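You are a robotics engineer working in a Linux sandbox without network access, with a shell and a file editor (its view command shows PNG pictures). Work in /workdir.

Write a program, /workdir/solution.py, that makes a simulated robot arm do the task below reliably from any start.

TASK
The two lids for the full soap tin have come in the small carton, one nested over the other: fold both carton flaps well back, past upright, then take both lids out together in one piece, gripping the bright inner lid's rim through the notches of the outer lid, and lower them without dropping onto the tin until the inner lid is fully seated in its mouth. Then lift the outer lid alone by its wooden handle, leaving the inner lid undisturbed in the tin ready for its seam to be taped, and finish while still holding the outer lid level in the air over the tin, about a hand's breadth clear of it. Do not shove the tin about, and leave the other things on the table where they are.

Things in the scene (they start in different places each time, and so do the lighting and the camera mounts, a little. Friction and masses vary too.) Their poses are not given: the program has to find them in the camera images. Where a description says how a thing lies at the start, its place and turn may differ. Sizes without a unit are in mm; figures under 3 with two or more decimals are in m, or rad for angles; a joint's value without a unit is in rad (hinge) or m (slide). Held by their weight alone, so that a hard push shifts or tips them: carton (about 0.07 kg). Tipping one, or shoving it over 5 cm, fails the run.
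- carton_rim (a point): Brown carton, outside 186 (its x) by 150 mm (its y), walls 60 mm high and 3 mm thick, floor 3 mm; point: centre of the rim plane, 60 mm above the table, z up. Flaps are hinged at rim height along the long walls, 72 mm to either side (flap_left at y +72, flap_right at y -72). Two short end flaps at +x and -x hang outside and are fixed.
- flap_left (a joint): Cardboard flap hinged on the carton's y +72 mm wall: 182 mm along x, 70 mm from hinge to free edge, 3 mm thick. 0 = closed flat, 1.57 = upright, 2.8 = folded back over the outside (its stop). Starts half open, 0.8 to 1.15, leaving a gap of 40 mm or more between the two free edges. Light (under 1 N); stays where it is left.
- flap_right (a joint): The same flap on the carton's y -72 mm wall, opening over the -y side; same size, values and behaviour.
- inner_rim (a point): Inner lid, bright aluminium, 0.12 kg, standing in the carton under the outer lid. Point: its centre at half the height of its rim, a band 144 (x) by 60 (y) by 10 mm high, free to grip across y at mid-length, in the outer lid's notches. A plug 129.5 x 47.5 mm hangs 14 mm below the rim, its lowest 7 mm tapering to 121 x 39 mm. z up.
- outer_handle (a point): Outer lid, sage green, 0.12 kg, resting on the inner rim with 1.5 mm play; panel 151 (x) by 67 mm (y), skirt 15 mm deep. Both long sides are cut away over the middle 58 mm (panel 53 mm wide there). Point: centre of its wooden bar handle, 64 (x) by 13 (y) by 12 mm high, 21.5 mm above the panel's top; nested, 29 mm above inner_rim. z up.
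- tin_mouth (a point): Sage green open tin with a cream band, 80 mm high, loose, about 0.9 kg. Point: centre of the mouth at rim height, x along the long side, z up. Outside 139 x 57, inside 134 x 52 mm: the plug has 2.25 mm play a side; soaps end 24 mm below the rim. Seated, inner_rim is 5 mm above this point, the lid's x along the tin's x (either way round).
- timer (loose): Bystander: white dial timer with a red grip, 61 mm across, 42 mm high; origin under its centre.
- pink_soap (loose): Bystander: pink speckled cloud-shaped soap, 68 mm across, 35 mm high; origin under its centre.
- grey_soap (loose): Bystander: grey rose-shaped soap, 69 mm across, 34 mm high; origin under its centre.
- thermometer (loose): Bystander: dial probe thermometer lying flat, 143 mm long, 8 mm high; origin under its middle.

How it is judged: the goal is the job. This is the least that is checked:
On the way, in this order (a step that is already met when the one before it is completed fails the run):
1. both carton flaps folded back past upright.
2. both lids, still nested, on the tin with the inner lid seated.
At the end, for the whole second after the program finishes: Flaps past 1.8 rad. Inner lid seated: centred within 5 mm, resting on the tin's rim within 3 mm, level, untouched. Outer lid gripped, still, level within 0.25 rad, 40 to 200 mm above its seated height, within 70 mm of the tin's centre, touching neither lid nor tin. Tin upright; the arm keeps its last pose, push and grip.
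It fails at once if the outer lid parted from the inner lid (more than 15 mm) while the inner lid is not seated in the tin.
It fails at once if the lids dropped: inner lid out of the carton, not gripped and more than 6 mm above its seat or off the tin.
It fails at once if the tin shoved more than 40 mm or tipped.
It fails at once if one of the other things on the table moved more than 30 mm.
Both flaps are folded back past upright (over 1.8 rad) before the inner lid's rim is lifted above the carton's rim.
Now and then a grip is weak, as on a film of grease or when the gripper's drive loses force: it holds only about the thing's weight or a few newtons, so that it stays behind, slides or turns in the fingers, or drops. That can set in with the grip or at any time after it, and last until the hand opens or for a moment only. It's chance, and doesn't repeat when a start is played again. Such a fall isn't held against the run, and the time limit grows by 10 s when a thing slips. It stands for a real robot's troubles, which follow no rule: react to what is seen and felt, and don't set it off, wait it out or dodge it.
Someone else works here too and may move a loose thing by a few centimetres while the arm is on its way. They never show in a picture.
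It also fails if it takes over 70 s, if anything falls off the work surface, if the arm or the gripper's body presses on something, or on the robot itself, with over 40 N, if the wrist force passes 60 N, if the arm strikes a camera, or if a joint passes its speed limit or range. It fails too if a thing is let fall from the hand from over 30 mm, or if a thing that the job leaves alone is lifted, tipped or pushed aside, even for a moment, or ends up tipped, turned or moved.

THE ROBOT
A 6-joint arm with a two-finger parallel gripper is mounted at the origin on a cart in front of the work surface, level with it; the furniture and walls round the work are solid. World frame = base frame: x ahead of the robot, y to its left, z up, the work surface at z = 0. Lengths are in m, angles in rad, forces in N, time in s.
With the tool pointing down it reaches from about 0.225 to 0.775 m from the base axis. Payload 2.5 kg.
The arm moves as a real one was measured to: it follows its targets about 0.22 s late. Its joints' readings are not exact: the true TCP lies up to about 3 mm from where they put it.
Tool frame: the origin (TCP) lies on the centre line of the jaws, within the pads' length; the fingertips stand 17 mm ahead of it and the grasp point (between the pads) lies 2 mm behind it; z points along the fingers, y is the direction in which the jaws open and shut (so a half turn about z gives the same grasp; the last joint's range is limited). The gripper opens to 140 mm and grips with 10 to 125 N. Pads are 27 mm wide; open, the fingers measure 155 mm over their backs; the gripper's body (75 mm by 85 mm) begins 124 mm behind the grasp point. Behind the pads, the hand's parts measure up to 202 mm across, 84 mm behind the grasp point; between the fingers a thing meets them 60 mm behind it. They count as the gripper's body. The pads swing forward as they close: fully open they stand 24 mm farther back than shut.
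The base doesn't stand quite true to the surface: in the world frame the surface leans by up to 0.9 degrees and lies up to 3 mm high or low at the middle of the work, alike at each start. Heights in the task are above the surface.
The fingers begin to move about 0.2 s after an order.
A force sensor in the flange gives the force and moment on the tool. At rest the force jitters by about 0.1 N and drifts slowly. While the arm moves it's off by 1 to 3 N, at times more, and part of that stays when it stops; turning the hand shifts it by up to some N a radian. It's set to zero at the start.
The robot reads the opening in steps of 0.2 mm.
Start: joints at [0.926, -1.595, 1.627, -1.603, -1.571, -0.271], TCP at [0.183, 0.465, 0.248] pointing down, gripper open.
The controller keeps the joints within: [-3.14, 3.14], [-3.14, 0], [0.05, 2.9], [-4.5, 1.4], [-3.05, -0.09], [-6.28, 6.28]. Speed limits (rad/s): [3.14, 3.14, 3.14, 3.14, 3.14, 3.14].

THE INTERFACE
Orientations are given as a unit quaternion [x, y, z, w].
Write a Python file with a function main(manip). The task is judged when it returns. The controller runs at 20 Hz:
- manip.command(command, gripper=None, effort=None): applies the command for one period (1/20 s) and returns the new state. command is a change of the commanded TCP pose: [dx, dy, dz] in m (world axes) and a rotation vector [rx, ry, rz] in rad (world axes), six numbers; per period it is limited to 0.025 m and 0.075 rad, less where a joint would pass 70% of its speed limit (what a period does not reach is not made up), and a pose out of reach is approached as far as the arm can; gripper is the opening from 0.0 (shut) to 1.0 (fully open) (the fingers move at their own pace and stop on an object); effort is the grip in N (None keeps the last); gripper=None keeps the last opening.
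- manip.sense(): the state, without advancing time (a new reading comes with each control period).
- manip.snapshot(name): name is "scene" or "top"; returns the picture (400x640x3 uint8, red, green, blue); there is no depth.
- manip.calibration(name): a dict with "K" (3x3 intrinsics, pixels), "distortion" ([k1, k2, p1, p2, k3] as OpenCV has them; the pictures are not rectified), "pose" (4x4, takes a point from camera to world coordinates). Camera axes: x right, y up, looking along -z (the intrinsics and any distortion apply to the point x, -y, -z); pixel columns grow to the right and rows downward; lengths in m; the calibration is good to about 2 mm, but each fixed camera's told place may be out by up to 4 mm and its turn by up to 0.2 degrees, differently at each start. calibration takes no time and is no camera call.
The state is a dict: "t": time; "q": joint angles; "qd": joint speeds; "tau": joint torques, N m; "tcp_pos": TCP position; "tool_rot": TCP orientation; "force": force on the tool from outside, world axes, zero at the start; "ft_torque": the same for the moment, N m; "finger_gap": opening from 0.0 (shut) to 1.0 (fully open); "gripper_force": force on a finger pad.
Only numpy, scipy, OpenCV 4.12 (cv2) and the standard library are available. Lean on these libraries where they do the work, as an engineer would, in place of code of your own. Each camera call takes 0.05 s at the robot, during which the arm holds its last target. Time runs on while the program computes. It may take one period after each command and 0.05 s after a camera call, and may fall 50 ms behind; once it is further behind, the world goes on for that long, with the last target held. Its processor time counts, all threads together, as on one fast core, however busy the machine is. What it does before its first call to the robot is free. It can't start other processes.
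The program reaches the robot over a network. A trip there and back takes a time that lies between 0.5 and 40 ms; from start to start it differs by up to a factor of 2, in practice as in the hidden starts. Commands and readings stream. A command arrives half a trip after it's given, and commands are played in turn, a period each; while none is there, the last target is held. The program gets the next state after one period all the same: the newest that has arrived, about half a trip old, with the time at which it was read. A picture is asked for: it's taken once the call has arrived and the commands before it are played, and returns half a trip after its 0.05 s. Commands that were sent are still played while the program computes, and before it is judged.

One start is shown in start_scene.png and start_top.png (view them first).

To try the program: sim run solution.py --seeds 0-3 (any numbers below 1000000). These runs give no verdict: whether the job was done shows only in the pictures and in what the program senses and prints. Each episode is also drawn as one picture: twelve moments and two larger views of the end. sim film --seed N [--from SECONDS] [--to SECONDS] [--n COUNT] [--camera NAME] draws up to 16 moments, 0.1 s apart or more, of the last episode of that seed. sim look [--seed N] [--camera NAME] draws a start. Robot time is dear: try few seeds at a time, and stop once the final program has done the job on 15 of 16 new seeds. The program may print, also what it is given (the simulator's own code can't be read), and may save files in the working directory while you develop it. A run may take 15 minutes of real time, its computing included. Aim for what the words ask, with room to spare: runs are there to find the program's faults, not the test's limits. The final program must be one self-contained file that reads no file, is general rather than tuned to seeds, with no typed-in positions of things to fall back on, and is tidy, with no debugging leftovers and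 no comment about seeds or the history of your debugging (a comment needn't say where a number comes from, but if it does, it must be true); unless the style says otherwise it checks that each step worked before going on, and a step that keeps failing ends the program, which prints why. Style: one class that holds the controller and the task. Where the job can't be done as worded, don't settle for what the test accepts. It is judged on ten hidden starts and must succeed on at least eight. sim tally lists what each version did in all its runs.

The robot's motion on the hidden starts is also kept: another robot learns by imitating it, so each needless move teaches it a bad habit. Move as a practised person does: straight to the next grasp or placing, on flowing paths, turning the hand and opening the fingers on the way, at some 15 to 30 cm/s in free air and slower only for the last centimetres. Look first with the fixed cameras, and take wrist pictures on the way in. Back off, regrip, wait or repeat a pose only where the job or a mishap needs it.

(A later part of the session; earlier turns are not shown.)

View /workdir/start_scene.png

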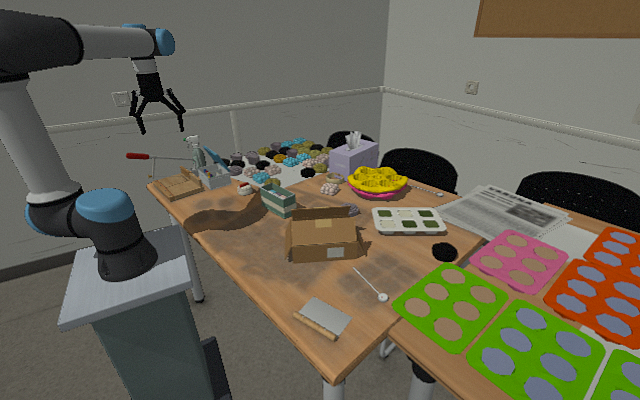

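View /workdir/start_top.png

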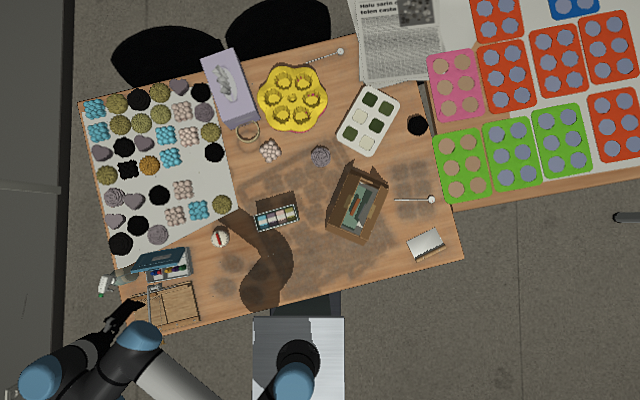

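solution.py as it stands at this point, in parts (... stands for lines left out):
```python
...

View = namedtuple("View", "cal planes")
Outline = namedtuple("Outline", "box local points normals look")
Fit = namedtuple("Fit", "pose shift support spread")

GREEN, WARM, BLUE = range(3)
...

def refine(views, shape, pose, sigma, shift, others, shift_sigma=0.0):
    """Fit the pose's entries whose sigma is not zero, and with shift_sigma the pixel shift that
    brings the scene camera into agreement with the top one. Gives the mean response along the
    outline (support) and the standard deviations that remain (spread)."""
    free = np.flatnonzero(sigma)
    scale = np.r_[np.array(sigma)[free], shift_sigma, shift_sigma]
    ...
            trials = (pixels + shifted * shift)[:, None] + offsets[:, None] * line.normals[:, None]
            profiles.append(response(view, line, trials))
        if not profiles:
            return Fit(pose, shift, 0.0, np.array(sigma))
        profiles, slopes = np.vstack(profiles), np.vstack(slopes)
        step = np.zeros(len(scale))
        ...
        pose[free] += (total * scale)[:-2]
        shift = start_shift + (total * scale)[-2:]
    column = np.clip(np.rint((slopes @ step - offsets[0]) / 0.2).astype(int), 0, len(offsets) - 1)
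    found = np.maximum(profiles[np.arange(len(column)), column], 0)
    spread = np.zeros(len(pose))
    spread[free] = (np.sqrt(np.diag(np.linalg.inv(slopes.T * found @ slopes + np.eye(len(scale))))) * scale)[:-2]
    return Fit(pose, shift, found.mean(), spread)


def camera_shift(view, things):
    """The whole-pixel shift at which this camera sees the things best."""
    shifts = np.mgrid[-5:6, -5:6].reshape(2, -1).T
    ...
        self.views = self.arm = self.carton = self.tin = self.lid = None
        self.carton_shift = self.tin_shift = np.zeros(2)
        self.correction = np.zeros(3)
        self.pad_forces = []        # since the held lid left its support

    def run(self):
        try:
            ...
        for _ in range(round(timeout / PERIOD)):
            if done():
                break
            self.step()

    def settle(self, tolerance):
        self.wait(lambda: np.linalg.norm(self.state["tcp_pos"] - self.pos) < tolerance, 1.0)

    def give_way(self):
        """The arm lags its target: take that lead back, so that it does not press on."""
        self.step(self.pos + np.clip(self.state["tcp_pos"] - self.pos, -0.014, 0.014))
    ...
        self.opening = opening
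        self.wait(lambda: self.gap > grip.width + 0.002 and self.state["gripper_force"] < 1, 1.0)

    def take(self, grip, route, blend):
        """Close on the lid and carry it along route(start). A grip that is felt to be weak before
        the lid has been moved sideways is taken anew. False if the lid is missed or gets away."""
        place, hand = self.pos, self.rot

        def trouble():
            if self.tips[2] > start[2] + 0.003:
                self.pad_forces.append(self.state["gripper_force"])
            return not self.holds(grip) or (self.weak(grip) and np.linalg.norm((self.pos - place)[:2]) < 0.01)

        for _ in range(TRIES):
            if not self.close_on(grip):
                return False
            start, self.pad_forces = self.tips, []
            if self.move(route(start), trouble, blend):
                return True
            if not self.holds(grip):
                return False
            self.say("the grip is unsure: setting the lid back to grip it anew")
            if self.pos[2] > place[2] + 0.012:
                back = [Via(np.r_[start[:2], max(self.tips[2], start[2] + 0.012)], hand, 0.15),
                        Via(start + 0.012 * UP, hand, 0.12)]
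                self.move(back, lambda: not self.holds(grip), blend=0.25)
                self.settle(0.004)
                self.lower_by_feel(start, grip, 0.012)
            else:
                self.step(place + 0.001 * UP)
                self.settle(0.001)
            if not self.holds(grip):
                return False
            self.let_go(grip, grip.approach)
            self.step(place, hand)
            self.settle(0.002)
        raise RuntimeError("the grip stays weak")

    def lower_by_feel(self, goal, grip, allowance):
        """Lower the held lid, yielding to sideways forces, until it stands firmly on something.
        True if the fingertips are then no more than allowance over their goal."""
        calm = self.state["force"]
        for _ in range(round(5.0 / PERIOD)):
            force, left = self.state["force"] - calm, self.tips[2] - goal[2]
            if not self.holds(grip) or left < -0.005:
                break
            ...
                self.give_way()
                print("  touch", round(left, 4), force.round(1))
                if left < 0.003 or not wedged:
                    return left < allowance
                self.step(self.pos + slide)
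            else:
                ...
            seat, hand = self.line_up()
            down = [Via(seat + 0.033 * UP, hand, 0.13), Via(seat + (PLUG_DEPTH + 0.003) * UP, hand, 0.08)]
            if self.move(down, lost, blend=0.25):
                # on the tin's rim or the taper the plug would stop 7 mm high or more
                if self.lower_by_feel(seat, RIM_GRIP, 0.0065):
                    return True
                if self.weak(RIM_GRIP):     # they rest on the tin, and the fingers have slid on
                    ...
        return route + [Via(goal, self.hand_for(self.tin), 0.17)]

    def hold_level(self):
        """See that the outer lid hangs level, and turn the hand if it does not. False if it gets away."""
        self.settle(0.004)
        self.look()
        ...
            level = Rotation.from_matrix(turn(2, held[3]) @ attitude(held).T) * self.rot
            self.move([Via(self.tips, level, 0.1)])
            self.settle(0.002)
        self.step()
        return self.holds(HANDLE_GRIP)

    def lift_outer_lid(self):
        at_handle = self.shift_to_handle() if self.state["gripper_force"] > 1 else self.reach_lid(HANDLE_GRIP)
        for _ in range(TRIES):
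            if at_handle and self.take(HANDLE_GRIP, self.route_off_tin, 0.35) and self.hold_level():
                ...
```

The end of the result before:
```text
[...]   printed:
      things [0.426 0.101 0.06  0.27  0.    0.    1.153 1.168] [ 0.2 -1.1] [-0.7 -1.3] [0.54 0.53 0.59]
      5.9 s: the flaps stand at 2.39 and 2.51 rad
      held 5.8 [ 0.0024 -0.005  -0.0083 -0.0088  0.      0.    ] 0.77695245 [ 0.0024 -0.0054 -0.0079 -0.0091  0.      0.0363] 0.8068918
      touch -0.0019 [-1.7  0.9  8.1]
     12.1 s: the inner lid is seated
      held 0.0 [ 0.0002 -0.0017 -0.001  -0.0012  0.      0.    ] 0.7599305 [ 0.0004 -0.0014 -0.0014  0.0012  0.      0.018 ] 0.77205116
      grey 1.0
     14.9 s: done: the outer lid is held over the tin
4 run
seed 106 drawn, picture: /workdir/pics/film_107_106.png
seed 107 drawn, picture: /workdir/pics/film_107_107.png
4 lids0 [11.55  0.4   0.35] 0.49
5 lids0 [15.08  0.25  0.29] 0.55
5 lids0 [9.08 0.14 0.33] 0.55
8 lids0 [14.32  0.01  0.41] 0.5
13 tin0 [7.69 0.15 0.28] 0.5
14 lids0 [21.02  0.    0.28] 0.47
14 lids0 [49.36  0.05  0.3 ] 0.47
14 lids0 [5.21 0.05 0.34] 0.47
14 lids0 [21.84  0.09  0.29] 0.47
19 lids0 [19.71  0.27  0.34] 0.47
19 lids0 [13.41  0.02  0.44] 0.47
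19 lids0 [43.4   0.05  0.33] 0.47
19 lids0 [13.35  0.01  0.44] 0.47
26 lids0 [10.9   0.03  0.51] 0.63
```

```bash
cd /workdir; python3 - <<'E'
import re
t=open('task.py').read()
def between(a,b,new):
    global t
    i=t.index(a); j=t.index(b,i); t=t[:i]+new+t[j:]
def rep(a,b):
    global t
    assert t.count(a)==1,a
    t=t.replace(a,b)
t=re.sub(r' *print\("  .*\n','',t)
between("    def take(","    def lower_by_feel",'''    def take(self, grip, route, blend):
        """Close on the lid and carry it along route(start). A grip that is felt to be weak before
        the lid has been moved sideways is taken anew. False if the lid is missed or gets away."""
        place = self.pos

        def trouble():
            if self.tips[2] > self.taken_at.tips[2] + 0.003:
                self.pad_forces.append(self.state["gripper_force"])
            return not self.holds(grip) or (self.weak(grip) and np.linalg.norm((self.pos - place)[:2]) < 0.01)

        for _ in range(TRIES):
            if not self.close_on(grip):
                return False
            self.taken_at, self.pad_forces = Via(self.tips, self.rot, 0.12), []
            if self.move(route(self.tips), trouble, blend):
                return True
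            if not self.set_back(grip):
                return False
            self.let_go(grip, grip.approach)
            self.step(place)
            self.settle(0.002)
        raise RuntimeError("the grip stays weak")

    def set_back(self, grip):
        """Put the lid down where it was taken from. False if it is no longer in the hand."""
        if not self.holds(grip):
            return False
        self.say("the grip is unsure: setting the lid back to grip it anew")
        start = self.taken_at.tips
        rise = self.pos[2] - tips_ahead(self.gap) - start[2]
        if rise < 0.012:
            self.step(self.pos - (rise - 0.001) * UP)
            self.settle(0.001)
        else:
            back = [np.r_[start[:2], max(self.tips[2], start[2] + 0.012)], start + 0.012 * UP]
            self.move([self.taken_at._replace(tips=tips) for tips in back], lambda: not self.holds(grip), blend=0.25)
            self.settle(0.004)
            self.lower_by_feel(start, grip)
        return self.holds(grip)

''')
rep("def lower_by_feel(self, goal, grip, allowance):","def lower_by_feel(self, goal, grip):")
rep('''True if the fingertips are then no more than allowance over their goal."""''','''True if the fingertips are then at their goal: a plug that is caught on the tin's rim or on
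        its own taper leaves them 7 mm high or more."""''')
rep("return left < allowance","return left < 0.0065")
rep("                # on the tin's rim or the taper the plug would stop 7 mm high or more\n","")
rep("RIM_GRIP, 0.0065)","RIM_GRIP)")
rep("        self.pad_forces = []        # since the held lid left its support\n","        # where the held lid was taken from, and the force on the pads since it left that place\n        self.taken_at, self.pad_forces = None, []\n")
rep('''        self.step()
        return self.holds(HANDLE_GRIP)
''','''        self.step()
        if self.weak(HANDLE_GRIP):
            self.set_back(HANDLE_GRIP)
            return False
        return self.holds(HANDLE_GRIP)
''')
rep("and turn the hand if it does not. False if it gets away.","and turn the hand if it does not. False if the grip fails.")
open('task.py','w').write(t)
t=open('vis.py').read()
t='''"""Fold back the carton's flaps, seat both lids on the soap tin, and lift the outer lid off again.

Things are found by matching the outlines of box models to colour edges in the two fixed cameras.
The held lids are measured against the tin in the same pictures, so that the cameras' errors
cancel, and the last millimetres are done by feel.
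"""
'''+t
t=t.replace('"pose shift support spread"','"pose shift support"').replace("Fit(pose, shift, 0.0, np.array(sigma))","Fit(pose, shift, 0.0)")
i=t.index("    found = np.maximum(profiles[np"); j=t.index("def camera_shift")
t=t[:i]+"    return Fit(pose, shift, np.maximum(profiles[np.arange(len(column)), column], 0).mean())\n\n\n"+t[j:]
t=t.replace("""Gives the mean response along the
    outline (support) and the standard deviations that remain (spread).\"\"\"""","""The fit's support is the mean
    response along the outline.\"\"\"""")
open('vis.py','w').write(t)
E
cat vis.py task.py > solution.py; cat -n solution.py | sed -n 1,330p; awk 'length>120{print FILENAME": "FNR}' solution.py
```

```bash
cd /workdir; sed -n '331,$p' solution.py
```

```text
     1	"""Fold back the carton's flaps, seat both lids on the soap tin, and lift the outer lid off again.
     2	
     3	Things are found by matching the outlines of box models to colour edges in the two fixed cameras.
     4	The held lids are measured against the tin in the same pictures, so that the cameras' errors
     5	cancel, and the last millimetres are done by feel.
     6	"""
     7	from collections import namedtuple
     8	
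     9	import cv2
    10	import numpy as np
    11	from scipy.ndimage import convolve1d
    12	from scipy.optimize import minimize
    13	from scipy.spatial.transform import Rotation
    14	
    15	cv2.setNumThreads(1)
    16	
    17	# --------------------------------------------------------------------------------------
    18	# Shapes. A pose is [x, y, z, yaw, roll, pitch]; the carton's has its two flap angles too.
    19	# --------------------------------------------------------------------------------------
    20	
    21	Box = namedtuple("Box", "rot centre half look")
    22	
    23	CARTON_HEIGHT, HINGE_Y, FLAP_LENGTH = 0.060, 0.072, 0.070
    24	TIN_HEIGHT = 0.080
    25	RIM_WIDTH, RIM_HALF_HEIGHT = 0.060, 0.005
    26	HANDLE_WIDTH, HANDLE_ABOVE_RIM = 0.013, 0.029
    27	PLUG_DEPTH = 0.014
    28	MAX_OPENING = 0.140
    29	
    30	
    31	def turn(axis, angle):
    32	    """Rotation matrix about the x, y or z axis (0, 1, 2)."""
    33	    i, j = (axis + 1) % 3, (axis + 2) % 3
    34	    rot = np.eye(3)
    35	    rot[i, i] = rot[j, j] = np.cos(angle)
    36	    rot[j, i], rot[i, j] = np.sin(angle), -np.sin(angle)
    37	    return rot
    38	
    39	
    40	def attitude(pose):
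    41	    return turn(2, pose[3]) @ turn(1, pose[5]) @ turn(0, pose[4])
    42	
    43	
    44	def placed(pose, parts):
    45	    """Boxes from parts (centre in mm, size in mm, look[, rotation]) given in a thing's frame."""
    46	    rot = attitude(pose)
    47	    return [Box(rot @ own[0] if own else rot, pose[:3] + rot @ centre / 1e3, np.array(size) / 2e3, look)
    48	            for centre, size, look, *own in parts]
    49	
    50	
    51	def tin_shape(pose):
    52	    """Origin: the centre of the mouth."""
    53	    return placed(pose, [((0, 0, -40), (139, 57, 80), "tin"), ((0, 0, 0), (136.5, 54.5, 0), "rim")])
    54	
    55	
    56	def lid_shape(pose):
    57	    """The outer lid. Origin: where the inner rim's centre is when they are nested."""
    58	    return placed(pose, [((52.25, 0, 0), (46.5, 67, 15), "lid"), ((-52.25, 0, 0), (46.5, 67, 15), "lid"),
    59	                         ((0, 0, 6.25), (58, 53, 2.5), "lid"), ((0, 0, 29), (64, 13, 12), "wood")])
    60	
    61	
    62	def inner_shape(pose):
    63	    """The inner lid. Origin: the centre of its rim."""
    64	    return placed(pose, [((0, 0, 0), (144, 60, 10), "metal"), ((0, 0, -12), (129.5, 47.5, 14), "metal")])
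    65	
    66	
    67	def carton_shape(pose):
    68	    """Origin: the centre of the rim plane. The two hinged flaps come first."""
    69	    flaps, walls = [], []
    70	    for side, angle in ((1, pose[6]), (-1, pose[7])):
    71	        flap, hang = turn(0, -side * angle), turn(1, -side * 0.35)
    72	        flaps.append(((0, side * 72, 0) + flap @ (0, -side * 35, 0), (182, 70, 3), "card", flap))
    73	        walls += [((0, side * 73.5, -30), (186, 3, 60), "card"), ((side * 91.5, 0, -30), (3, 150, 60), "card"),
    74	                  ((side * 94, 0, 0) + hang @ (0, 0, -25), (3, 146, 50), "card", hang)]
    75	    return placed(pose, flaps + walls)
    76	
    77	
    78	def closed_carton_shape(pose):
    79	    """The carton as a solid block: from above, its outer edge does not depend on the flaps."""
    80	    return placed(pose, [((0, 0, -30), (186, 150, 60), "card")]) + carton_shape(pose)[4::3]
    81	
    82	
    83	def tips_ahead(gap):
    84	    """How far the fingertips stand ahead of the TCP: the pads swing on links of 0.1 m."""
    85	    return 0.017 - 0.1 + np.sqrt(0.1 ** 2 - (gap / 2 - 0.0055) ** 2)
    86	
    87	
    88	def arm_shape(state):
    89	    """Rough boxes round the hand, wrist and forearm, to know what they hide."""
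    90	    def link(start, end, width):
    91	        length = np.linalg.norm(end - start)
    92	        along = (end - start) / length
    93	        side = np.cross(along, (0.01, 0.02, 1))
    94	        side /= np.linalg.norm(side)
    95	        return Box(np.c_[along, side, np.cross(along, side)], (start + end) / 2,
    96	                   np.array([length + width, width, width]) / 2, "arm")
    97	
    98	    q, gap = state["q"], state["finger_gap"] * MAX_OPENING
    99	    tool = Rotation.from_quat(state["tool_rot"]).as_matrix()
   100	    tips = tips_ahead(gap)
   101	    hand = [((0, 0, -0.22), (0.04, 0.043, 0.16)), ((0, 0, tips - 0.115), (0.018, 0.066 + gap / 4, 0.05))]
   102	    hand += [((0, side * (gap / 2 + 0.005), tips - 0.035), (0.014, 0.006, 0.035)) for side in (1, -1)]
   103	    ahead, left, up = turn(2, q[0]).T
   104	    elbow = 0.1625 * up + 0.425 * (np.cos(q[1]) * ahead - np.sin(q[1]) * up)
   105	    wrist = elbow + 0.392 * (np.cos(q[1] + q[2]) * ahead - np.sin(q[1] + q[2]) * up)
   106	    return ([Box(tool, state["tcp_pos"] + tool @ centre, np.array(half), "arm") for centre, half in hand]
   107	            + [link(elbow, wrist, 0.085), link(wrist - 0.015 * left, wrist + 0.133 * left, 0.085),
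   108	               link(wrist + 0.133 * left - 0.015 * ahead, state["tcp_pos"] - 0.327 * tool[:, 2], 0.08)])
   109	
   110	
   111	# --------------------------------------------------------------------------------------
   112	# Vision: outlines of the shapes are matched to colour edges in both pictures.
   113	# --------------------------------------------------------------------------------------
   114	
   115	View = namedtuple("View", "cal planes")
   116	Outline = namedtuple("Outline", "box local points normals look")
   117	Fit = namedtuple("Fit", "pose shift support")
   118	
   119	GREEN, WARM, BLUE = range(3)
   120	# look: colour plane, its weights just inside, on and just outside an outline, and a clear contrast
   121	CONTRAST = {"tin": (WARM, (-1, 0, 1), 0.40), "rim": (BLUE, (-0.5, 1, -0.5), 0.8),
   122	            "lid": (GREEN, (1, 0, -1), 0.20), "wood": (GREEN, (-1, 0, 1), 0.55),
   123	            "card": (WARM, (1, 0, -1), 0.25), "metal": (WARM, (-1, 0, 1), 0.40)}
   124	# an outline cannot be seen against these
   125	BLENDS_WITH = {"tin": ("lid", "metal", "arm"), "rim": ("lid", "metal", "arm"), "lid": ("lid", "tin", "arm"),
   126	               "wood": ("arm",), "card": ("card", "arm"), "metal": ("metal", "lid", "tin", "arm")}
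   127	TAP = 0.9           # pixels from an outline to the samples on either side
   128	SPACING = 0.004     # between outline points
   129	CORNERS = np.array([(x, y, z) for x in (-1, 1) for y in (-1, 1) for z in (-1, 1)])
   130	EDGES = [(k, (k + 1) % 3, (k + 2) % 3, a, b) for k in range(3) for a in (-1, 1) for b in (-1, 1)]
   131	
   132	
   133	def make_view(picture, cal):
   134	    """Log colour ratios, which shadows hardly change, and the log of blue for the tin's bright rim."""
   135	    red, green, blue = cv2.split(cv2.LUT(picture, np.log(np.arange(256, dtype=np.float32) + 6)))
   136	    green, warm = green - red, red - blue
   137	    # the bright, nearly colourless parts of the picture show the colour of the light
   138	    g, w, b = (plane[::4, ::4] for plane in (green, warm, blue))
   139	    white = (np.abs(g) < 0.15) & (np.abs(w) < 0.3) & (b > np.quantile(b, 0.8))
   140	    planes = (np.clip(green - np.median(g[white]), -0.6, 0.2), np.clip(warm - np.median(w[white]), -0.05, 1.1), blue)
   141	    return View(cal, [cv2.GaussianBlur(plane, (3, 3), 0.5) for plane in planes])
   142	
   143	
   144	def project(cal, points):
   145	    local = (points - cal["pose"][:3, 3]) @ cal["pose"][:3, :3]
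   146	    x, y = -local[..., 0] / local[..., 2], local[..., 1] / local[..., 2]
   147	    k1, k2, p1, p2, k3 = cal["distortion"]
   148	    r2 = x * x + y * y
   149	    radial = 1 + r2 * (k1 + r2 * (k2 + r2 * k3))
   150	    bent = np.stack([x * radial + 2 * p1 * x * y + p2 * (r2 + 2 * x * x),
   151	                     y * radial + 2 * p2 * x * y + p1 * (r2 + 2 * y * y)], -1)
   152	    return bent @ cal["K"][:2, :2].T + cal["K"][:2, 2]
   153	
   154	
   155	def sample(plane, pixels):
   156	    return cv2.remap(plane, pixels.astype(np.float32), None, cv2.INTER_LINEAR, borderMode=cv2.BORDER_REPLICATE)
   157	
   158	
   159	def ray_hits(eye, points, boxes):
   160	    """Where the rays from eye through points enter the boxes: 1 at the point, inf for a miss."""
   161	    rot, centre, half = (np.array([box[i] for box in boxes]) for i in range(3))
   162	    origin = np.einsum("bi,bij->bj", eye - centre, rot)[:, :, None]
   163	    inverse = 1 / (rot.transpose(0, 2, 1) @ (points - eye).T + 1e-12)
   164	    middle, reach = -origin * inverse, half[:, :, None] * np.abs(inverse)
   165	    enter, leave = (middle - reach).max(1), (middle + reach).min(1)
   166	    return np.where(enter < leave, enter, np.inf)
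   167	
   168	
   169	def outline(cal, boxes, others, spacing=SPACING):
   170	    """The points on the boxes' silhouettes that this camera can make out, or None."""
   171	    eye = cal["pose"][:3, 3]
   172	    index, local, tangent = [], [], []
   173	    for n, box in enumerate(boxes):
   174	        seen_from = (eye - box.centre) @ box.rot
   175	        for k, i, j, a, b in EDGES:
   176	            count = int(2 * box.half[k] / spacing)
   177	            if count and (a * seen_from[i] > box.half[i]) != (b * seen_from[j] > box.half[j]):
   178	                line = np.empty((count, 3))
   179	                line[:, i], line[:, j] = a * box.half[i], b * box.half[j]
   180	                line[:, k] = (np.arange(count) - (count - 1) / 2) * spacing
   181	                local.append(line)
   182	                index += [n] * count
   183	                tangent += [box.rot[:, k]] * count
   184	    index, local = np.array(index), np.vstack(local)
   185	    points = box_points(boxes, index, local)
   186	    outward = np.cross(points - eye, tangent)
   187	    outward *= np.sign(np.sum(outward * (points - np.array([b.centre for b in boxes])[index]), 1))[:, None]
   188	    outward /= np.linalg.norm(outward, axis=1)[:, None]
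   189	    beside = points + 0.005 * outward
   190	    everything = boxes + others
   191	    looks = np.array([b.look for b in everything])
   192	    blends = np.array([np.isin(looks, BLENDS_WITH[b.look]) for b in boxes])[index].T
   193	    behind = ray_hits(eye, beside, everything)
   194	    keep = ray_hits(eye, points, everything).min(0) > 0.998
   195	    keep &= ~np.any(np.isfinite(behind) & blends, 0)
   196	    if not keep.any():
   197	        return None
   198	    normals = project(cal, beside[keep]) - project(cal, points[keep])
   199	    normals /= np.linalg.norm(normals, axis=1)[:, None]
   200	    return Outline(index[keep], local[keep], points[keep], normals, looks[index[keep]])
   201	
   202	
   203	def box_points(boxes, index, local):
   204	    rot, centre = (np.array([box[i] for box in boxes])[index] for i in range(2))
   205	    return centre + np.einsum("nij,nj->ni", rot, local)
   206	
   207	
   208	def response(view, line, pixels, tap=TAP):
   209	    """How much the picture looks like the outline (-1 to 1) at pixels[point, trial]."""
   210	    result = np.zeros(pixels.shape[:2], np.float32)
   211	    pixels, normals = pixels.astype(np.float32), line.normals.astype(np.float32)
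   212	    for look in np.unique(line.look):
   213	        plane, weights, contrast = CONTRAST[look]
   214	        rows = line.look == look
   215	        step = np.tile(normals[rows] * tap, pixels.shape[1]).reshape(rows.sum(), -1, 2)
   216	        at = pixels[rows]
   217	        total = sum(w * sample(view.planes[plane], at + side * step) for side, w in zip((-1, 0, 1), weights) if w)
   218	        result[rows] = np.tanh(total / contrast)
   219	    return result
   220	
   221	
   222	def search(views, shape, pose, shift, others, reach=0.056, swing=0.36):
   223	    """The best pose on a grid of places and turns round the given one."""
   224	    steps = np.arange(-reach, reach + 1e-6, 0.004)
   225	    moves = np.stack(np.meshgrid(steps, steps, [0.0]), -1).reshape(-1, 3)
   226	    yaws = np.arange(-swing, swing + 1e-6, 0.06)
   227	    score = np.zeros((len(yaws), len(moves)))
   228	    for view, offset in zip(views, (np.zeros(2), shift)):
   229	        boxes = shape(pose)
   230	        confusing = BLENDS_WITH[boxes[0].look]
   231	        line = outline(view.cal, boxes, [b for b in others if b.look not in confusing], 3 * SPACING)
   232	        if line is None:
   233	            continue
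   234	        clear = np.ones_like(view.planes[0])
   235	        for box in (b for b in others if b.look in confusing):
   236	            corners = project(view.cal, box.centre + (CORNERS * (box.half + 0.002)) @ box.rot.T) + offset
   237	            cv2.fillConvexPoly(clear, cv2.convexHull(np.rint(corners).astype(np.int32)), 0.0)
   238	        slide = (project(view.cal, pose[:3] + moves) - project(view.cal, pose[:3]) + offset).astype(np.float32)
   239	        for n, yaw in enumerate(yaws):
   240	            pixels = project(view.cal, pose[:3] + (line.points - pose[:3]) @ turn(2, yaw).T).astype(np.float32)
   241	            trials = (np.tile(pixels, len(slide)) + slide.ravel()).reshape(len(pixels), -1, 2)
   242	            score[n] += np.sum(response(view, line, trials, 1.3) * sample(clear, trials), 0)
   243	    n, m = np.unravel_index(score.argmax(), score.shape)
   244	    best = pose.copy()
   245	    best[:3] += moves[m]
   246	    best[3] += yaws[n]
   247	    return best
   248	
   249	
   250	def refine(views, shape, pose, sigma, shift, others, shift_sigma=0.0):
   251	    """Fit the pose's entries whose sigma is not zero, and with shift_sigma the pixel shift that
   252	    brings the scene camera into agreement with the top one. The fit's support is the mean
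   253	    response along the outline."""
   254	    free = np.flatnonzero(sigma)
   255	    scale = np.r_[np.array(sigma)[free], shift_sigma, shift_sigma]
   256	    offsets = np.linspace(-5, 5, 51)
   257	    total = np.zeros(len(scale))
   258	    start, start_shift = pose, shift
   259	    for blurs in ((1.0, 0.4), (0.25,)):
   260	        boxes = shape(pose)
   261	        nudged = [shape(pose + 1e-4 * np.eye(len(pose))[i]) for i in free]
   262	        profiles, slopes = [], []
   263	        for view, shifted in zip(views, (0, 1)):
   264	            line = outline(view.cal, boxes, others)
   265	            if line is None:
   266	                continue
   267	            pixels = project(view.cal, line.points)
   268	            moved = project(view.cal, np.array([box_points(b, line.box, line.local) for b in nudged]))
   269	            slope = np.sum((moved - pixels) * line.normals, -1).T / 1e-4
   270	            slopes.append(np.c_[slope, shifted * line.normals] * scale)
   271	            trials = (pixels + shifted * shift)[:, None] + offsets[:, None] * line.normals[:, None]
   272	            profiles.append(response(view, line, trials))
   273	        if not profiles:
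   274	            return Fit(pose, shift, 0.0)
   275	        profiles, slopes = np.vstack(profiles), np.vstack(slopes)
   276	        step = np.zeros(len(scale))
   277	        for blur in blurs:
   278	            def cost(step):
   279	                miss = (offsets - (slopes @ step)[:, None]) / blur
   280	                weighted = np.maximum(profiles, 0) * np.exp(-0.5 * miss ** 2) * (0.2 / 2.507 / blur)
   281	                prior = total + step
   282	                return (0.5 * prior @ prior - weighted.sum(),
   283	                        prior - slopes.T @ np.sum(weighted * miss, 1) / blur)
   284	            step = minimize(cost, step, jac=True, method="L-BFGS-B", options={"maxiter": 25, "ftol": 1e-5}).x
   285	        total += step
   286	        pose = start.copy()
   287	        pose[free] += (total * scale)[:-2]
   288	        shift = start_shift + (total * scale)[-2:]
   289	    column = np.clip(np.rint((slopes @ step - offsets[0]) / 0.2).astype(int), 0, len(offsets) - 1)
   290	    return Fit(pose, shift, np.maximum(profiles[np.arange(len(column)), column], 0).mean())
   291	
   292	
   293	def camera_shift(view, things):
   294	    """The whole-pixel shift at which this camera sees the things best."""
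   295	    shifts = np.mgrid[-5:6, -5:6].reshape(2, -1).T
   296	    line = outline(view.cal, things, [])
   297	    return shifts[response(view, line, project(view.cal, line.points)[:, None] + shifts).sum(0).argmax()] * 1.0
   298	
   299	
   300	def evidence(views, boxes, shift, others):
   301	    """The summed response along the boxes' outline, allowing a pixel of error, and its point count."""
   302	    total, count = 0.0, 0
   303	    for view, offset in zip(views, (np.zeros(2), shift)):
   304	        line = outline(view.cal, boxes, others)
   305	        if line is not None:
   306	            across = np.array([-0.8, 0, 0.8])[:, None] * line.normals[:, None]
   307	            total += response(view, line, (project(view.cal, line.points) + offset)[:, None] + across).max(1).sum()
   308	            count += len(line.points)
   309	    return total, count
   310	
   311	
   312	def survey(view, height, template, count=8):
   313	    """Sweep a flat template over the top picture, all over the arm's reach; gives the best few poses."""
   314	    cell = 0.005
   315	    x, y = np.meshgrid(np.arange(0.15, 0.85, cell), np.arange(-0.55, 0.55, cell), indexing="ij")
   316	    pixels = project(view.cal, np.stack([x, y, np.full_like(x, height)], -1))
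   317	    green, warm, blue = (sample(plane, pixels) for plane in view.planes)
   318	    maps = {"green": np.clip((green - 0.04) / 0.08, -1, 1), "cool": np.clip((0.25 - warm) / 0.15, -1, 1),
   319	            "wood": np.clip((warm - 0.55) / 0.3, -1, 1), "bright": np.clip((blue - np.median(blue)) / 0.5, -1, 1)}
   320	    u, v = np.mgrid[-18:19, -18:19] * cell * 1e3
   321	    yaws, scores = np.arange(-np.pi / 2, np.pi / 2, np.pi / 20), []
   322	    for yaw in yaws:
   323	        along, across = np.abs(u * np.cos(yaw) + v * np.sin(yaw)), np.abs(v * np.cos(yaw) - u * np.sin(yaw))
   324	        kernels = {}
   325	        for colour, weight, outer, inner in template:
   326	            zone = (along < outer[0]) & (across < outer[1]) & ~((along < inner[0]) & (across < inner[1]))
   327	            kernels[colour] = kernels.get(colour, 0) + weight * zone / zone.sum()
   328	        scores.append(sum(cv2.filter2D(maps[c], -1, k.astype(np.float32)) for c, k in kernels.items()))
   329	    score, yaw, poses = np.max(scores, 0), yaws[np.argmax(scores, 0)], []
   330	    for _ in range(count):
solution.py: 730
```

```text
        at = np.unravel_index(score.argmax(), score.shape)
        poses.append(np.array([x[at], y[at], height, yaw[at], 0, 0]))
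        score[np.hypot(x - x[at], y - y[at]) < 0.08] = -np.inf
    return poses


# (colour, weight, outer half size, inner half size) of rectangular zones, in mm
LID_TEMPLATE = [("green", 1, (72, 20), (38, 12)), ("wood", 0.6, (30, 6), (0, 0)), ("green", -0.4, (70, 70), (70, 42))]
TIN_TEMPLATE = [("cool", 1, (69, 28), (0, 0)), ("cool", -0.7, (92, 52), (80, 40)),
                ("bright", 1, (58, 14), (0, 0)), ("bright", -1, (69, 28), (63, 21))]


# --------------------------------------------------------------------------------------
# The controller and the task
# --------------------------------------------------------------------------------------

# A waypoint of the point between the fingertips. A gap of None leaves the fingers as they are.
Via = namedtuple("Via", "tips rot speed gap", defaults=[None])

UP = np.array([0.0, 0.0, 1.0])
PERIOD = 0.05
FREE_SPEED, TURN_SPEED, FINGER_SPEED = 0.27, 1.25, 0.16
BUMP_FORCE, SEATING_FORCE = 22.0, 5.5
TRIES = 4
LEVEL = [0.005, 0.005, 0, 0.05, 0, 0]       # how far a fit may move a thing that stands flat
ASKEW = [0.006, 0.006, 0.008, 0.08, 0.15, 0.15]     # and one that has fallen

FOLDED, FOLDED_ENOUGH = 2.45, 2.05
OVER_FLAPS = FLAP_LENGTH + 0.02     # the fingertips' height over the carton's rim before they dip in
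SHUT = 0.004
CARTON_FLOOR = 0.003
RIM_IN_CARTON = CARTON_FLOOR + PLUG_DEPTH + RIM_HALF_HEIGHT      # heights of the inner rim's centre
RIM_SEATED = TIN_HEIGHT + RIM_HALF_HEIGHT
CARRY_HEIGHT = 0.135        # of the fingertips: the plug clears the folded flaps and the tin
OUTER_LIFT = 0.105

# How a lid is gripped: its width, the openings on the way in and when gripping, the force, the
# fingertips' height over the lid's origin, and that origin's height when the lid stands on the table.
# On the rim the tips end just under its lower edge, to stay off the tin, and never shut far
# enough to catch the outer lid's 53 mm panel alone.
Grip = namedtuple("Grip", "width approach squeeze effort height stand")
RIM_GRIP = Grip(RIM_WIDTH, 0.084, 0.0555, 18.0, -RIM_HALF_HEIGHT - 0.0015, PLUG_DEPTH + RIM_HALF_HEIGHT)
HANDLE_GRIP = Grip(HANDLE_WIDTH, 0.036, 0.004, 25.0, HANDLE_ABOVE_RIM - 0.012, 0.0075)


def first_clear(fits):
    """The first of the fits that is well supported, or else the best."""
    tried = []
    for fit in fits:
        tried.append(fit)
        if fit.support > 0.42:
            break
    return max(tried, key=lambda fit: fit.support)


class LidTask:
    def __init__(self, manip):
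        self.manip = manip
        self.cals = {name: manip.calibration(name) for name in ("top", "scene")}
        self.state = manip.sense()
        # what the arm and the fingers were last told
        self.pos = np.array(self.state["tcp_pos"])
        self.rot = Rotation.from_quat(self.state["tool_rot"])
        self.opening, self.effort = self.gap, RIM_GRIP.effort
        # What was last seen. Poses are as the top camera has them; the shifts, in pixels, make the
        # scene camera agree, and the correction leads from a seen place to where the hand must go.
        self.views = self.arm = self.carton = self.tin = self.lid = None
        self.carton_shift = self.tin_shift = np.zeros(2)
        self.correction = np.zeros(3)
        # where the held lid was taken from, and the force on the pads since it left that place
        self.taken_at, self.pad_forces = None, []

    def run(self):
        try:
            self.find_things()
            self.fold_flaps()
            self.put_lids_on_tin()
            self.lift_outer_lid()
        except RuntimeError as reason:
            self.say(f"stopping: {reason}")

    def say(self, text):
        print(f"{self.state['t']:5.1f} s: {text}")

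    # ---- motion ----

    @property
    def gap(self):
        return self.state["finger_gap"] * MAX_OPENING

    @property
    def tips(self):
        """Where the point between the fingertips is."""
        return self.state["tcp_pos"] + Rotation.from_quat(self.state["tool_rot"]).apply(UP) * tips_ahead(self.gap)

    def step(self, pos=None, rot=None):
        """One control period towards the given TCP pose."""
        pos, rot = self.pos if pos is None else pos, self.rot if rot is None else rot
        change = np.r_[pos - self.pos, (rot * self.rot.inv()).as_rotvec()]
        self.state = self.manip.command(change, self.opening / MAX_OPENING, self.effort)
        self.pos, self.rot = pos, rot

    def wait(self, done, timeout):
        for _ in range(round(timeout / PERIOD)):
            if done():
                break
            self.step()

    def settle(self, tolerance):
        self.wait(lambda: np.linalg.norm(self.state["tcp_pos"] - self.pos) < tolerance, 1.0)

    def give_way(self):
        """The arm lags its target: take that lead back, so that it does not press on."""
        self.step(self.pos + np.clip(self.state["tcp_pos"] - self.pos, -0.014, 0.014))

    def move(self, vias, stop=None, blend=0.35):
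        """Flow through the waypoints, rounding the corners over blend seconds.
        Gives False if it is cut short by a bump or by stop()."""
        start = self.rot
        knots, times = [np.r_[self.pos, 0, 0, 0, self.opening]], [0.0]
        for via in vias:
            tcp = via.tips - via.rot.apply(UP) * tips_ahead(self.gap if via.gap is None else via.gap)
            knots.append(np.r_[tcp, (via.rot * start.inv()).as_rotvec(), knots[-1][6] if via.gap is None else via.gap])
            leg = knots[-1] - knots[-2]
            times.append(times[-1] + max(np.linalg.norm(leg[:3]) / via.speed, np.linalg.norm(leg[3:6]) / TURN_SPEED,
                                         abs(leg[6]) / FINGER_SPEED, 1e-3))
        half = int(blend / PERIOD / 2)
        ticks = np.arange(1 - half, np.ceil(times[-1] / PERIOD) + half + 1) * PERIOD
        path = np.column_stack([np.interp(ticks, times, column) for column in np.transpose(knots)])
        window = np.hanning(2 * half + 3)[1:-1]
        limit = max(BUMP_FORCE, np.linalg.norm(self.state["force"]) + 10)
        for point in convolve1d(path, window / window.sum(), axis=0, mode="nearest"):
            self.step(point[:3], Rotation.from_rotvec(point[3:6]) * start)
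            self.opening = point[6]     # a period late: the fingers lag that much less than the arm
            if np.linalg.norm(self.state["force"]) > limit:
                self.give_way()
                self.give_way()
                self.say("bumped into something")
                return False
            if stop and stop():
                return False
        return True

    def hand_for(self, pose):
        """The nearer of the two hand orientations that reach down on a thing, jaws across its y."""
        down = Rotation.from_matrix(attitude(pose) @ turn(0, np.pi))
        turns = [down, down * Rotation.from_rotvec(np.pi * UP)]
        return min(turns, key=lambda rot: (rot * self.rot.inv()).magnitude())

    # ---- gripping ----

    def tips_for(self, pose, grip):
        return pose[:3] + self.correction + grip.height * attitude(pose)[:, 2]

    def reach_lid(self, grip):
        """Bring the open fingers down round the lid."""
        hand, axis = self.hand_for(self.lid), attitude(self.lid)[:, 2]
        swing = tips_ahead(grip.width) - tips_ahead(grip.approach)
        tips = self.tips_for(self.lid, grip) + swing * axis
        route = [(tips + 0.05 * axis, 0.15), (tips + 0.015 * axis, 0.14), (tips, 0.06)]
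        if np.linalg.norm((tips - self.tips)[:2]) > 0.04:
            route.insert(0, (np.r_[route[0][0][:2], max(CARRY_HEIGHT, route[0][0][2])], FREE_SPEED))
        if not self.move([Via(place, hand, speed, grip.approach) for place, speed in route]):
            return False
        self.settle(0.006)
        return True

    def holds(self, grip):
        return self.gap > grip.width - 0.003

    def weak(self, grip):
        return self.state["gripper_force"] < 0.7 * grip.effort

    def close_on(self, grip):
        self.opening, self.effort = grip.squeeze, grip.effort
        self.wait(lambda: self.state["gripper_force"] > 0.8 * grip.effort or self.gap < grip.squeeze + 0.001, 0.8)
        return self.holds(grip) and self.gap < grip.width + 0.004

    def let_go(self, grip, opening):
        self.opening = opening
        self.wait(lambda: self.gap > grip.width + 0.002 and self.state["gripper_force"] < 1, 1.0)

    def take(self, grip, route, blend):
        """Close on the lid and carry it along route(start). A grip that is felt to be weak before
        the lid has been moved sideways is taken anew. False if the lid is missed or gets away."""
        place = self.pos

        def trouble():
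            if self.tips[2] > self.taken_at.tips[2] + 0.003:
                self.pad_forces.append(self.state["gripper_force"])
            return not self.holds(grip) or (self.weak(grip) and np.linalg.norm((self.pos - place)[:2]) < 0.01)

        for _ in range(TRIES):
            if not self.close_on(grip):
                return False
            self.taken_at, self.pad_forces = Via(self.tips, self.rot, 0.12), []
            if self.move(route(self.tips), trouble, blend):
                return True
            if not self.set_back(grip):
                return False
            self.let_go(grip, grip.approach)
            self.step(place)
            self.settle(0.002)
        raise RuntimeError("the grip stays weak")

    def set_back(self, grip):
        """Put the lid down where it was taken from. False if it is no longer in the hand."""
        if not self.holds(grip):
            return False
        self.say("the grip is unsure: setting the lid back to grip it anew")
        start = self.taken_at.tips
        rise = self.pos[2] - tips_ahead(self.gap) - start[2]
        if rise < 0.012:
            self.step(self.pos - (rise - 0.001) * UP)
            self.settle(0.001)
        else:
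            back = [np.r_[start[:2], max(self.tips[2], start[2] + 0.012)], start + 0.012 * UP]
            self.move([self.taken_at._replace(tips=tips) for tips in back], lambda: not self.holds(grip), blend=0.25)
            self.settle(0.004)
            self.lower_by_feel(start, grip)
        return self.holds(grip)

    def lower_by_feel(self, goal, grip):
        """Lower the held lid, yielding to sideways forces, until it stands firmly on something.
        True if the fingertips are then at their goal: a plug that is caught on the tin's rim or on
        its own taper leaves them 7 mm high or more."""
        calm = self.state["force"]
        for _ in range(round(5.0 / PERIOD)):
            force, left = self.state["force"] - calm, self.tips[2] - goal[2]
            if not self.holds(grip) or left < -0.005:
                break
            push = np.linalg.norm(force[:2])
            wedged = push > max(1.5, 0.4 * force[2])
            slide = np.r_[force[:2], 0] / push * min(0.00012 * push, 0.0005) if wedged else np.zeros(3)
            if force[2] > SEATING_FORCE:
                self.give_way()
                if left < 0.003 or not wedged:
                    return left < 0.0065
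                self.step(self.pos + slide)
            else:
                lead = left - (self.state["tcp_pos"][2] - self.pos[2])
                self.step(self.pos + slide - PERIOD * (0.022 if lead > 0.004 else 0.007) * UP)
        return False

    # ---- seeing ----

    def look(self):
        pictures = {name: self.manip.snapshot(name) for name in self.cals}
        self.state = self.manip.sense()
        self.views = [make_view(pictures[name], cal) for name, cal in self.cals.items()]
        self.arm = arm_shape(self.state)

    def from_above(self, shape, pose, others, reach, swing):
        """Fit a thing that stands flat near the given pose, in the top picture alone."""
        top, unshifted = self.views[:1], np.zeros(2)
        return refine(top, shape, search(top, shape, pose, unshifted, others, reach, swing), LEVEL, unshifted, others)

    def find_carton(self):
        """The carton is the brown block round the green lid with the wooden handle."""
        def round_lid(lid):
            carton = np.r_[lid[:2], CARTON_HEIGHT, lid[3:], 1.0, 1.0]
            carton = self.from_above(closed_carton_shape, carton, [], 0.032, 0.3).pose
            for flap in (0, 1):
                carton[6 + flap] = max(np.arange(0.8, 1.16, 0.07),
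                                       key=lambda angle: self.flap_evidence(self.views[:1], carton, flap, angle)[0])
            return refine(self.views[:1], carton_shape, carton, LEVEL + [0.1, 0.1], np.zeros(2), [])

        return first_clear(round_lid(lid) for lid in survey(self.views[0], RIM_IN_CARTON + 0.018, LID_TEMPLATE))

    def find_tin(self, carton):
        return first_clear(self.from_above(tin_shape, pose, carton_shape(carton), 0.012, 0.12)
                           for pose in survey(self.views[0], TIN_HEIGHT, TIN_TEMPLATE)
                           if np.linalg.norm(pose[:2] - carton[:2]) > 0.09)

    def find_things(self):
        """Find everything in the top picture, then bring the scene camera into agreement with it."""
        self.look()
        carton = self.find_carton()
        tin, walls = self.find_tin(carton.pose), carton_shape(carton.pose)
        lid = self.from_above(lid_shape, np.r_[carton.pose[:2], RIM_IN_CARTON, carton.pose[3:6]], walls, 0.036, 0.24)
        shift = camera_shift(self.views[1], walls + tin_shape(tin.pose))
        carton = refine(self.views, carton_shape, carton.pose, [0.002, 0.002, 0, 0.03, 0, 0, 0.1, 0.1], shift,
                        tin_shape(tin.pose), 0.8)
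        tin = refine(self.views, tin_shape, tin.pose, [0.002, 0.002, 0, 0.03, 0, 0], shift, walls, 0.8)
        for name, fit in (("carton", carton), ("tin", tin), ("lids", lid)):
            if fit.support < 0.3:
                raise RuntimeError(f"the {name} cannot be found")
        self.carton, self.tin, self.lid = carton.pose, tin.pose, lid.pose
        self.carton_shift, self.tin_shift = carton.shift, tin.shift
        # both cameras are a little out, so the truth most likely lies between them
        nudged = project(self.cals["scene"], self.carton[:3] + 0.001 * np.eye(3)[:2])
        slope = (nudged - project(self.cals["scene"], self.carton[:3])).T / 0.001
        self.correction[:2] = np.linalg.solve(slope.T @ slope + np.eye(2) / 0.0035 ** 2, slope.T @ carton.shift)

    def track(self, name, shape, pose, sigma, shift, others):
        """The fit of a thing that may have been moved by some centimetres since it was last seen."""
        fit = refine(self.views, shape, pose, sigma, shift, others)
        for _ in range(3):      # what is hidden depends on the pose, so search again from a new one
            coarse = search(self.views, shape, fit.pose, shift, others)
            if np.linalg.norm(coarse[:2] - fit.pose[:2]) < 0.005 and abs(coarse[3] - fit.pose[3]) < 0.05:
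                break
< truncated lines 302-341 >
...re[:2] * max(reach - 0.18, 0.26) / reach, 0.19]
        along = self.rot.apply((1, 0, 0))
        level = self.hand_for((0, 0, 0, np.arctan2(along[1], along[0]), 0, 0))
        self.move([Via(np.r_[here[:2], max(here[2], 0.16)], self.rot, 0.2), Via(back, level, FREE_SPEED)])
        self.settle(0.01)
        self.look()

    def find_carton_again(self):
        """From a clear view, with nothing taken for granted about the flaps."""
        others, fits = self.arm + tin_shape(self.tin), []
        for angles in ((1.0, 1.0), (1.0, FOLDED), (FOLDED, 1.0), (FOLDED, FOLDED)):
            pose = search(self.views, carton_shape, np.r_[self.carton[:6], angles], self.carton_shift, others)
            fits.append(refine(self.views, carton_shape, pose, LEVEL + [0.2, 0.2], self.carton_shift, others))
        pose = max(fits, key=lambda fit: fit.support).pose
        for flap in (0, 1):
            pose[6 + flap] = max(np.arange(0.3, 2.81, 0.1),
                                 key=lambda angle: self.flap_evidence(self.views, pose, flap, angle)[0])
        fit = refine(self.views, carton_shape, pose, LEVEL + [0.1, 0.1], self.carton_shift, others)
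        if fit.support < 0.25:
            raise RuntimeError("the carton cannot be found again")
        return fit.pose

    def lid_in_hand(self, grip):
        """The pose that the held lid would be seen in if it sat in the fingers as planned."""
        hand = Rotation.from_quat(self.state["tool_rot"]) * Rotation.from_rotvec((np.pi, 0, 0))
        yaw, pitch, roll = hand.as_euler("ZYX")
        return np.r_[self.tips - self.correction - grip.height * hand.apply(UP), yaw, roll, pitch]

    def has_slid(self):
        """A lid that slides in the fingers shows in the force on the pads."""
        return np.ptp(self.pad_forces) > 1.5

    def see_held_lid(self, expected):
        """The held lid's pose. It counts as turned in the fingers only if that is clearly seen."""
        others = self.arm + carton_shape(self.carton) + tin_shape(self.tin)
        sigma = np.array([0.005, 0.005, 0.005 if self.has_slid() else 0.0007, 0.01, 0, 0])
        firm = refine(self.views, lid_shape, expected, sigma, self.tin_shift, others)
        pitches = np.linspace(-0.9, 0.9, 13) if firm.support < 0.45 else [0.0]
        turned = max((firm.pose + (0, 0, 0, 0, 0, pitch) for pitch in pitches),
                     key=lambda pose: evidence(self.views, lid_shape(pose), self.tin_shift, others)[0])
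        loose = refine(self.views, lid_shape, turned, sigma + (0, 0, 0, 0, 0, 0.12), self.tin_shift, others)
        if loose.support > max(firm.support + 0.1, 0.5):
            self.say(f"the lid has turned in the fingers by {loose.pose[5] - expected[5]:.2f} rad")
            return loose.pose
        return firm.pose

    def find_lid_again(self, grip):
        """After a slip: open the hand and see where the lid lies now."""
        self.let_go(grip, grip.approach)
        self.move([Via(np.r_[self.tips[:2], max(self.tips[2], self.lid[2] + 0.06)], self.rot, 0.15, self.opening)])
        self.look()
        fit = self.fit_lying_lid([self.lid], grip)
        if fit.support > 0.5:
            self.lid = fit.pose
        else:
            self.find_lid_from_afar(grip)

    def find_lid_from_afar(self, grip):
        self.draw_back()
        self.carton = refine(self.views, carton_shape, self.carton, LEVEL + [0.2, 0.2], self.carton_shift, self.arm).pose

        def along_sight(seen):
            """The top camera gives the line of sight to the lid: try heights along it."""
            sight = self.cals["top"]["pose"][:3, 3] - seen[:3]
            return self.fit_lying_lid([np.r_[seen[:3] + sight * rise / sight[2] - 0.018 * UP, seen[3:]]
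                                       for rise in np.arange(-0.044, 0.06, 0.011)], grip)

        fit = first_clear(along_sight(seen) for seen in survey(self.views[0], 0.07, LID_TEMPLATE, 3))
        if fit.support < 0.42:
            raise RuntimeError("the lid cannot be found again")
        if attitude(fit.pose)[2, 2] < np.cos(0.6):
            raise RuntimeError("the fallen lid lies too steeply to be gripped")
        self.lid = fit.pose

    def fit_lying_lid(self, guesses, grip):
        """The best fit from these guesses; a lid that is nearly flat on something is taken to be so."""
        others = self.arm + carton_shape(self.carton) + tin_shape(self.tin)
        shift = (self.tin_shift + self.carton_shift) / 2
        guesses = [search(self.views[:1], lid_shape, guess, shift, others, 0.008, 0.06) for guess in guesses]
        fit = max((refine(self.views, lid_shape, guess, ASKEW, shift, others) for guess in guesses),
                  key=lambda fit: fit.support)
        fit = refine(self.views, lid_shape, fit.pose, ASKEW, shift, others)
        in_carton = np.all(np.abs((fit.pose[:3] - self.carton[:3]) @ attitude(self.carton))[:2] < (0.09, 0.07))
        ground = grip.stand + CARTON_FLOOR * in_carton
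        rest = ground if fit.pose[2] < (ground + RIM_SEATED) / 2 else RIM_SEATED
        flat = refine(self.views, lid_shape, np.r_[fit.pose[:2], rest, fit.pose[3], 0, 0], LEVEL, shift, others)
        if fit.pose[2] < ground + 0.002 or (abs(fit.pose[2] - rest) < 0.005 and flat.support > fit.support - 0.08):
            return flat
        return fit

    def inner_lid_on_tin(self):
        """Whether the scene camera sees grey metal all over the tin's mouth, and no green or soap."""
        view = self.views[1]
        x, y = np.meshgrid(np.linspace(-0.06, 0.06, 13), np.linspace(-0.018, 0.018, 5))
        points = self.tin[:3] + np.c_[x.ravel(), y.ravel(), np.full(x.size, 0.01)] @ attitude(self.tin).T
        hits = ray_hits(view.cal["pose"][:3, 3], points, self.arm + carton_shape(self.carton))
        pixels = project(view.cal, points)[None] + self.tin_shift
        grey = (np.abs(sample(view.planes[GREEN], pixels)) < 0.11)[0] | (hits.min(0) < 1)
        return grey.mean() > 0.7

    # ---- the flaps ----

    def over_gap(self, height):
        """The point midway between the flaps' free edges, at this height over the carton's rim."""
        edges = HINGE_Y - FLAP_LENGTH * np.cos(np.minimum(self.carton[6:], np.pi / 2))
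        return self.carton[:3] + self.correction + attitude(self.carton) @ (0, (edges[0] - edges[1]) / 2, height)

    def fold_flaps(self):
        for _ in range(TRIES):
            self.move([Via(self.over_gap(OVER_FLAPS), self.hand_for(self.carton), FREE_SPEED, SHUT)], blend=0.5)
            folded = self.track_carton(0.0) and self.spread_flaps() and self.track_carton(0.15)
            if not (folded and self.flaps_seen_folded()):
                self.draw_back()
                self.place_carton(self.find_carton_again())
            self.say(f"the flaps stand at {self.carton[6]:.2f} and {self.carton[7]:.2f} rad")
            if min(self.carton[6:]) > FOLDED_ENOUGH:
                return
            if min(self.carton[6:]) < 0.6:
                raise RuntimeError("a flap is too far shut to be pushed open without shoving the carton")
        raise RuntimeError("the flaps cannot be folded back")

    def spread_flaps(self):
        """Dip the shut fingers between the flaps, open them, wipe each flap back and end over the lids."""
        hand, rim, across = self.hand_for(self.carton), self.carton[:3] + self.correction, attitude(self.carton)[:, 1]
        lower = min(*self.carton[6:], 1.15)
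        dip = FLAP_LENGTH * np.sin(lower) - 0.025
        near = max(2 * (HINGE_Y - FLAP_LENGTH * np.cos(lower) - 0.017), SHUT)
        wipe = 0.034 * across * (np.sign((self.lid[:3] - self.carton[:3]) @ across) or 1)
        # As they spread, the tips rise with the flaps' edges, which would otherwise stick on
        # the fingers' backs or wedge under the ledge there.
        route = [(self.over_gap(OVER_FLAPS - 0.01), 0.12, SHUT), (self.over_gap(dip + 0.006), 0.17, SHUT),
                 (rim + dip * UP, 0.04, near), (rim + min(dip + 0.024, 0.052) * UP, 0.05, near + 0.054),
                 (rim + 0.051 * UP, 0.12, MAX_OPENING),
                 (rim - wipe + 0.026 * UP, 0.12, MAX_OPENING), (rim - wipe + 0.023 * UP, 0.02, MAX_OPENING),
                 (rim + 0.045 * UP, 0.15, MAX_OPENING),
                 (rim + wipe + 0.026 * UP, 0.12, MAX_OPENING), (rim + wipe + 0.023 * UP, 0.02, MAX_OPENING)]
        over_lid = Via(np.r_[self.tips_for(self.lid, RIM_GRIP)[:2], CARTON_HEIGHT + 0.02], self.hand_for(self.lid),
                       0.15, RIM_GRIP.approach)
        self.carton[6:] = FOLDED
        return self.move([Via(tips, hand, speed, gap) for tips, speed, gap in route] + [over_lid])

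    # ---- both lids onto the tin ----

    def seated_pose(self):
        return np.r_[self.tin[:2], RIM_SEATED, self.tin[3:]]

    def put_lids_on_tin(self):
        fit = self.track("lids", lid_shape, self.lid, [0.002, 0.002, 0, 0.02, 0, 0], self.carton_shift,
                         self.arm + carton_shape(self.carton))
        if fit.support > (0.3 if np.linalg.norm(fit.pose[:2] - self.lid[:2]) < 0.006 else 0.5):
            self.lid = fit.pose
        else:
            self.find_lid_from_afar(RIM_GRIP)
        for _ in range(TRIES):
            if self.reach_lid(RIM_GRIP) and self.take(RIM_GRIP, self.route_to_tin, 0.5) and self.seat_lids():
                self.lid = self.seated_pose()
                return self.say("the inner lid is seated")
            self.say("the lids are not held")
            self.find_lid_again(RIM_GRIP)
            if self.lid[2] == RIM_SEATED and np.linalg.norm(self.lid[:2] - self.tin[:2]) < 0.005:
                return self.say("the lids have slid into their seat")
        raise RuntimeError("the lids keep slipping from the fingers")

    def over_tin(self):
        """Where the held lids just cover the tin in the top picture, so that their edges stand out."""
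        eye, foot = self.cals["top"]["pose"][:3, 3], np.r_[self.tin[:2], 0]
        return foot + (eye - foot) * (CARRY_HEIGHT - 0.005) / eye[2] + self.correction

    def route_to_tin(self, start):
        return [Via(start + 0.01 * UP, self.rot, 0.06), Via(np.r_[start[:2], CARRY_HEIGHT], self.rot, 0.2),
                Via(self.over_tin(), self.hand_for(self.tin), FREE_SPEED)]

    def see_tin(self):
        """Look at the tin from over it; if it has gone from there, find it and move over it."""
        for _ in range(2):
            self.settle(0.003)
            self.look()
            lids = self.lid_in_hand(RIM_GRIP)
            fit = self.track("tin", tin_shape, self.tin, [0.001, 0.001, 0, 0.01, 0, 0], self.tin_shift,
                             self.arm + carton_shape(self.carton) + lid_shape(lids) + inner_shape(lids))
            if fit.support > 0.25:
                self.tin = fit.pose
                return
            self.draw_back()
            fit = self.find_tin(self.carton)
            if fit.support < 0.35:
                break
            self.tin = fit.pose
            self.move([Via(self.over_tin(), self.hand_for(self.tin), FREE_SPEED)], blend=0.5)
        raise RuntimeError("the tin cannot be found again")

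    def line_up(self):
        """See the held lids; gives the fingertips' place and the hand's turn that seat them."""
        expected = self.lid_in_hand(RIM_GRIP)
        held = self.see_held_lid(expected)
        held[3:5] = expected[3:5]       # between the pads they can only pitch
        if not self.has_slid():
            held[2] = expected[2]
        self.correction[:2] += (expected - held)[:2]
        swing = self.hand_for(self.tin) * Rotation.from_matrix(attitude(held) @ turn(0, np.pi)).inv()
        seat = self.seated_pose()[:3] + self.correction + swing.apply(self.tips - self.correction - held[:3])
        return seat, swing * Rotation.from_quat(self.state["tool_rot"])

    def seat_lids(self):
        """Lower the held lids into the tin. False if they get away."""
        def lost():
            self.pad_forces.append(self.state["gripper_force"])
            return not self.holds(RIM_GRIP)

        for _ in range(TRIES):
            self.see_tin()
            seat, hand = self.line_up()
            down = [Via(seat + 0.033 * UP, hand, 0.13), Via(seat + (PLUG_DEPTH + 0.003) * UP, hand, 0.08)]
            if self.move(down, lost, blend=0.25):
                if self.lower_by_feel(seat, RIM_GRIP):
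                    return True
                if self.weak(RIM_GRIP):     # they rest on the tin, and the fingers have slid on
                    return False
            up = [Via(np.r_[self.tips[:2], CARRY_HEIGHT - 0.015], self.rot, 0.1), Via(self.over_tin(), self.rot, 0.1)]
            if lost() or not self.move(up, lost):
                return False
            self.say("the plug did not go in")
        raise RuntimeError("the inner lid cannot be seated")

    # ---- the outer lid off again ----

    def shift_to_handle(self):
        """Let go of the rim and slide the fingers up to the handle."""
        tips = np.r_[self.tips[:2], RIM_SEATED + HANDLE_GRIP.height]
        self.let_go(RIM_GRIP, RIM_WIDTH + 0.014)
        return self.move([Via(tips, self.rot, 0.1, self.opening), Via(tips, self.rot, 0.1, HANDLE_GRIP.approach)],
                         blend=0.25)

    def route_off_tin(self, start):
        goal = self.tips_for(self.seated_pose(), HANDLE_GRIP) + OUTER_LIFT * UP
        route = [Via(start + 0.015 * UP, self.rot, 0.05)]
        if np.linalg.norm((goal - start)[:2]) < 0.015:
            goal[:2] = start[:2]
        else:
            route.append(Via(np.r_[start[:2], CARRY_HEIGHT + 0.02], self.rot, 0.17))
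        return route + [Via(goal, self.hand_for(self.tin), 0.17)]

    def hold_level(self):
        """See that the outer lid hangs level, and turn the hand if it does not. False if the grip fails."""
        self.settle(0.004)
        self.look()
        held = self.see_held_lid(self.lid_in_hand(HANDLE_GRIP))
        if abs(held[5]) > 0.1 and self.holds(HANDLE_GRIP):
            level = Rotation.from_matrix(turn(2, held[3]) @ attitude(held).T) * self.rot
            self.move([Via(self.tips, level, 0.1)])
            self.settle(0.002)
        self.step()
        if self.weak(HANDLE_GRIP):
            self.set_back(HANDLE_GRIP)
            return False
        return self.holds(HANDLE_GRIP)

    def lift_outer_lid(self):
        at_handle = self.shift_to_handle() if self.state["gripper_force"] > 1 else self.reach_lid(HANDLE_GRIP)
        for _ in range(TRIES):
            if at_handle and self.take(HANDLE_GRIP, self.route_off_tin, 0.35) and self.hold_level():
                if not self.inner_lid_on_tin():
                    raise RuntimeError("the inner lid has not stayed in the tin")
                return self.say("done: the outer lid is held over the tin")
            self.say("the outer lid is not held")
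            self.find_lid_again(HANDLE_GRIP)
            at_handle = self.reach_lid(HANDLE_GRIP)
        raise RuntimeError("the outer lid keeps slipping from the fingers")


def main(manip):
    LidTask(manip).run()
```

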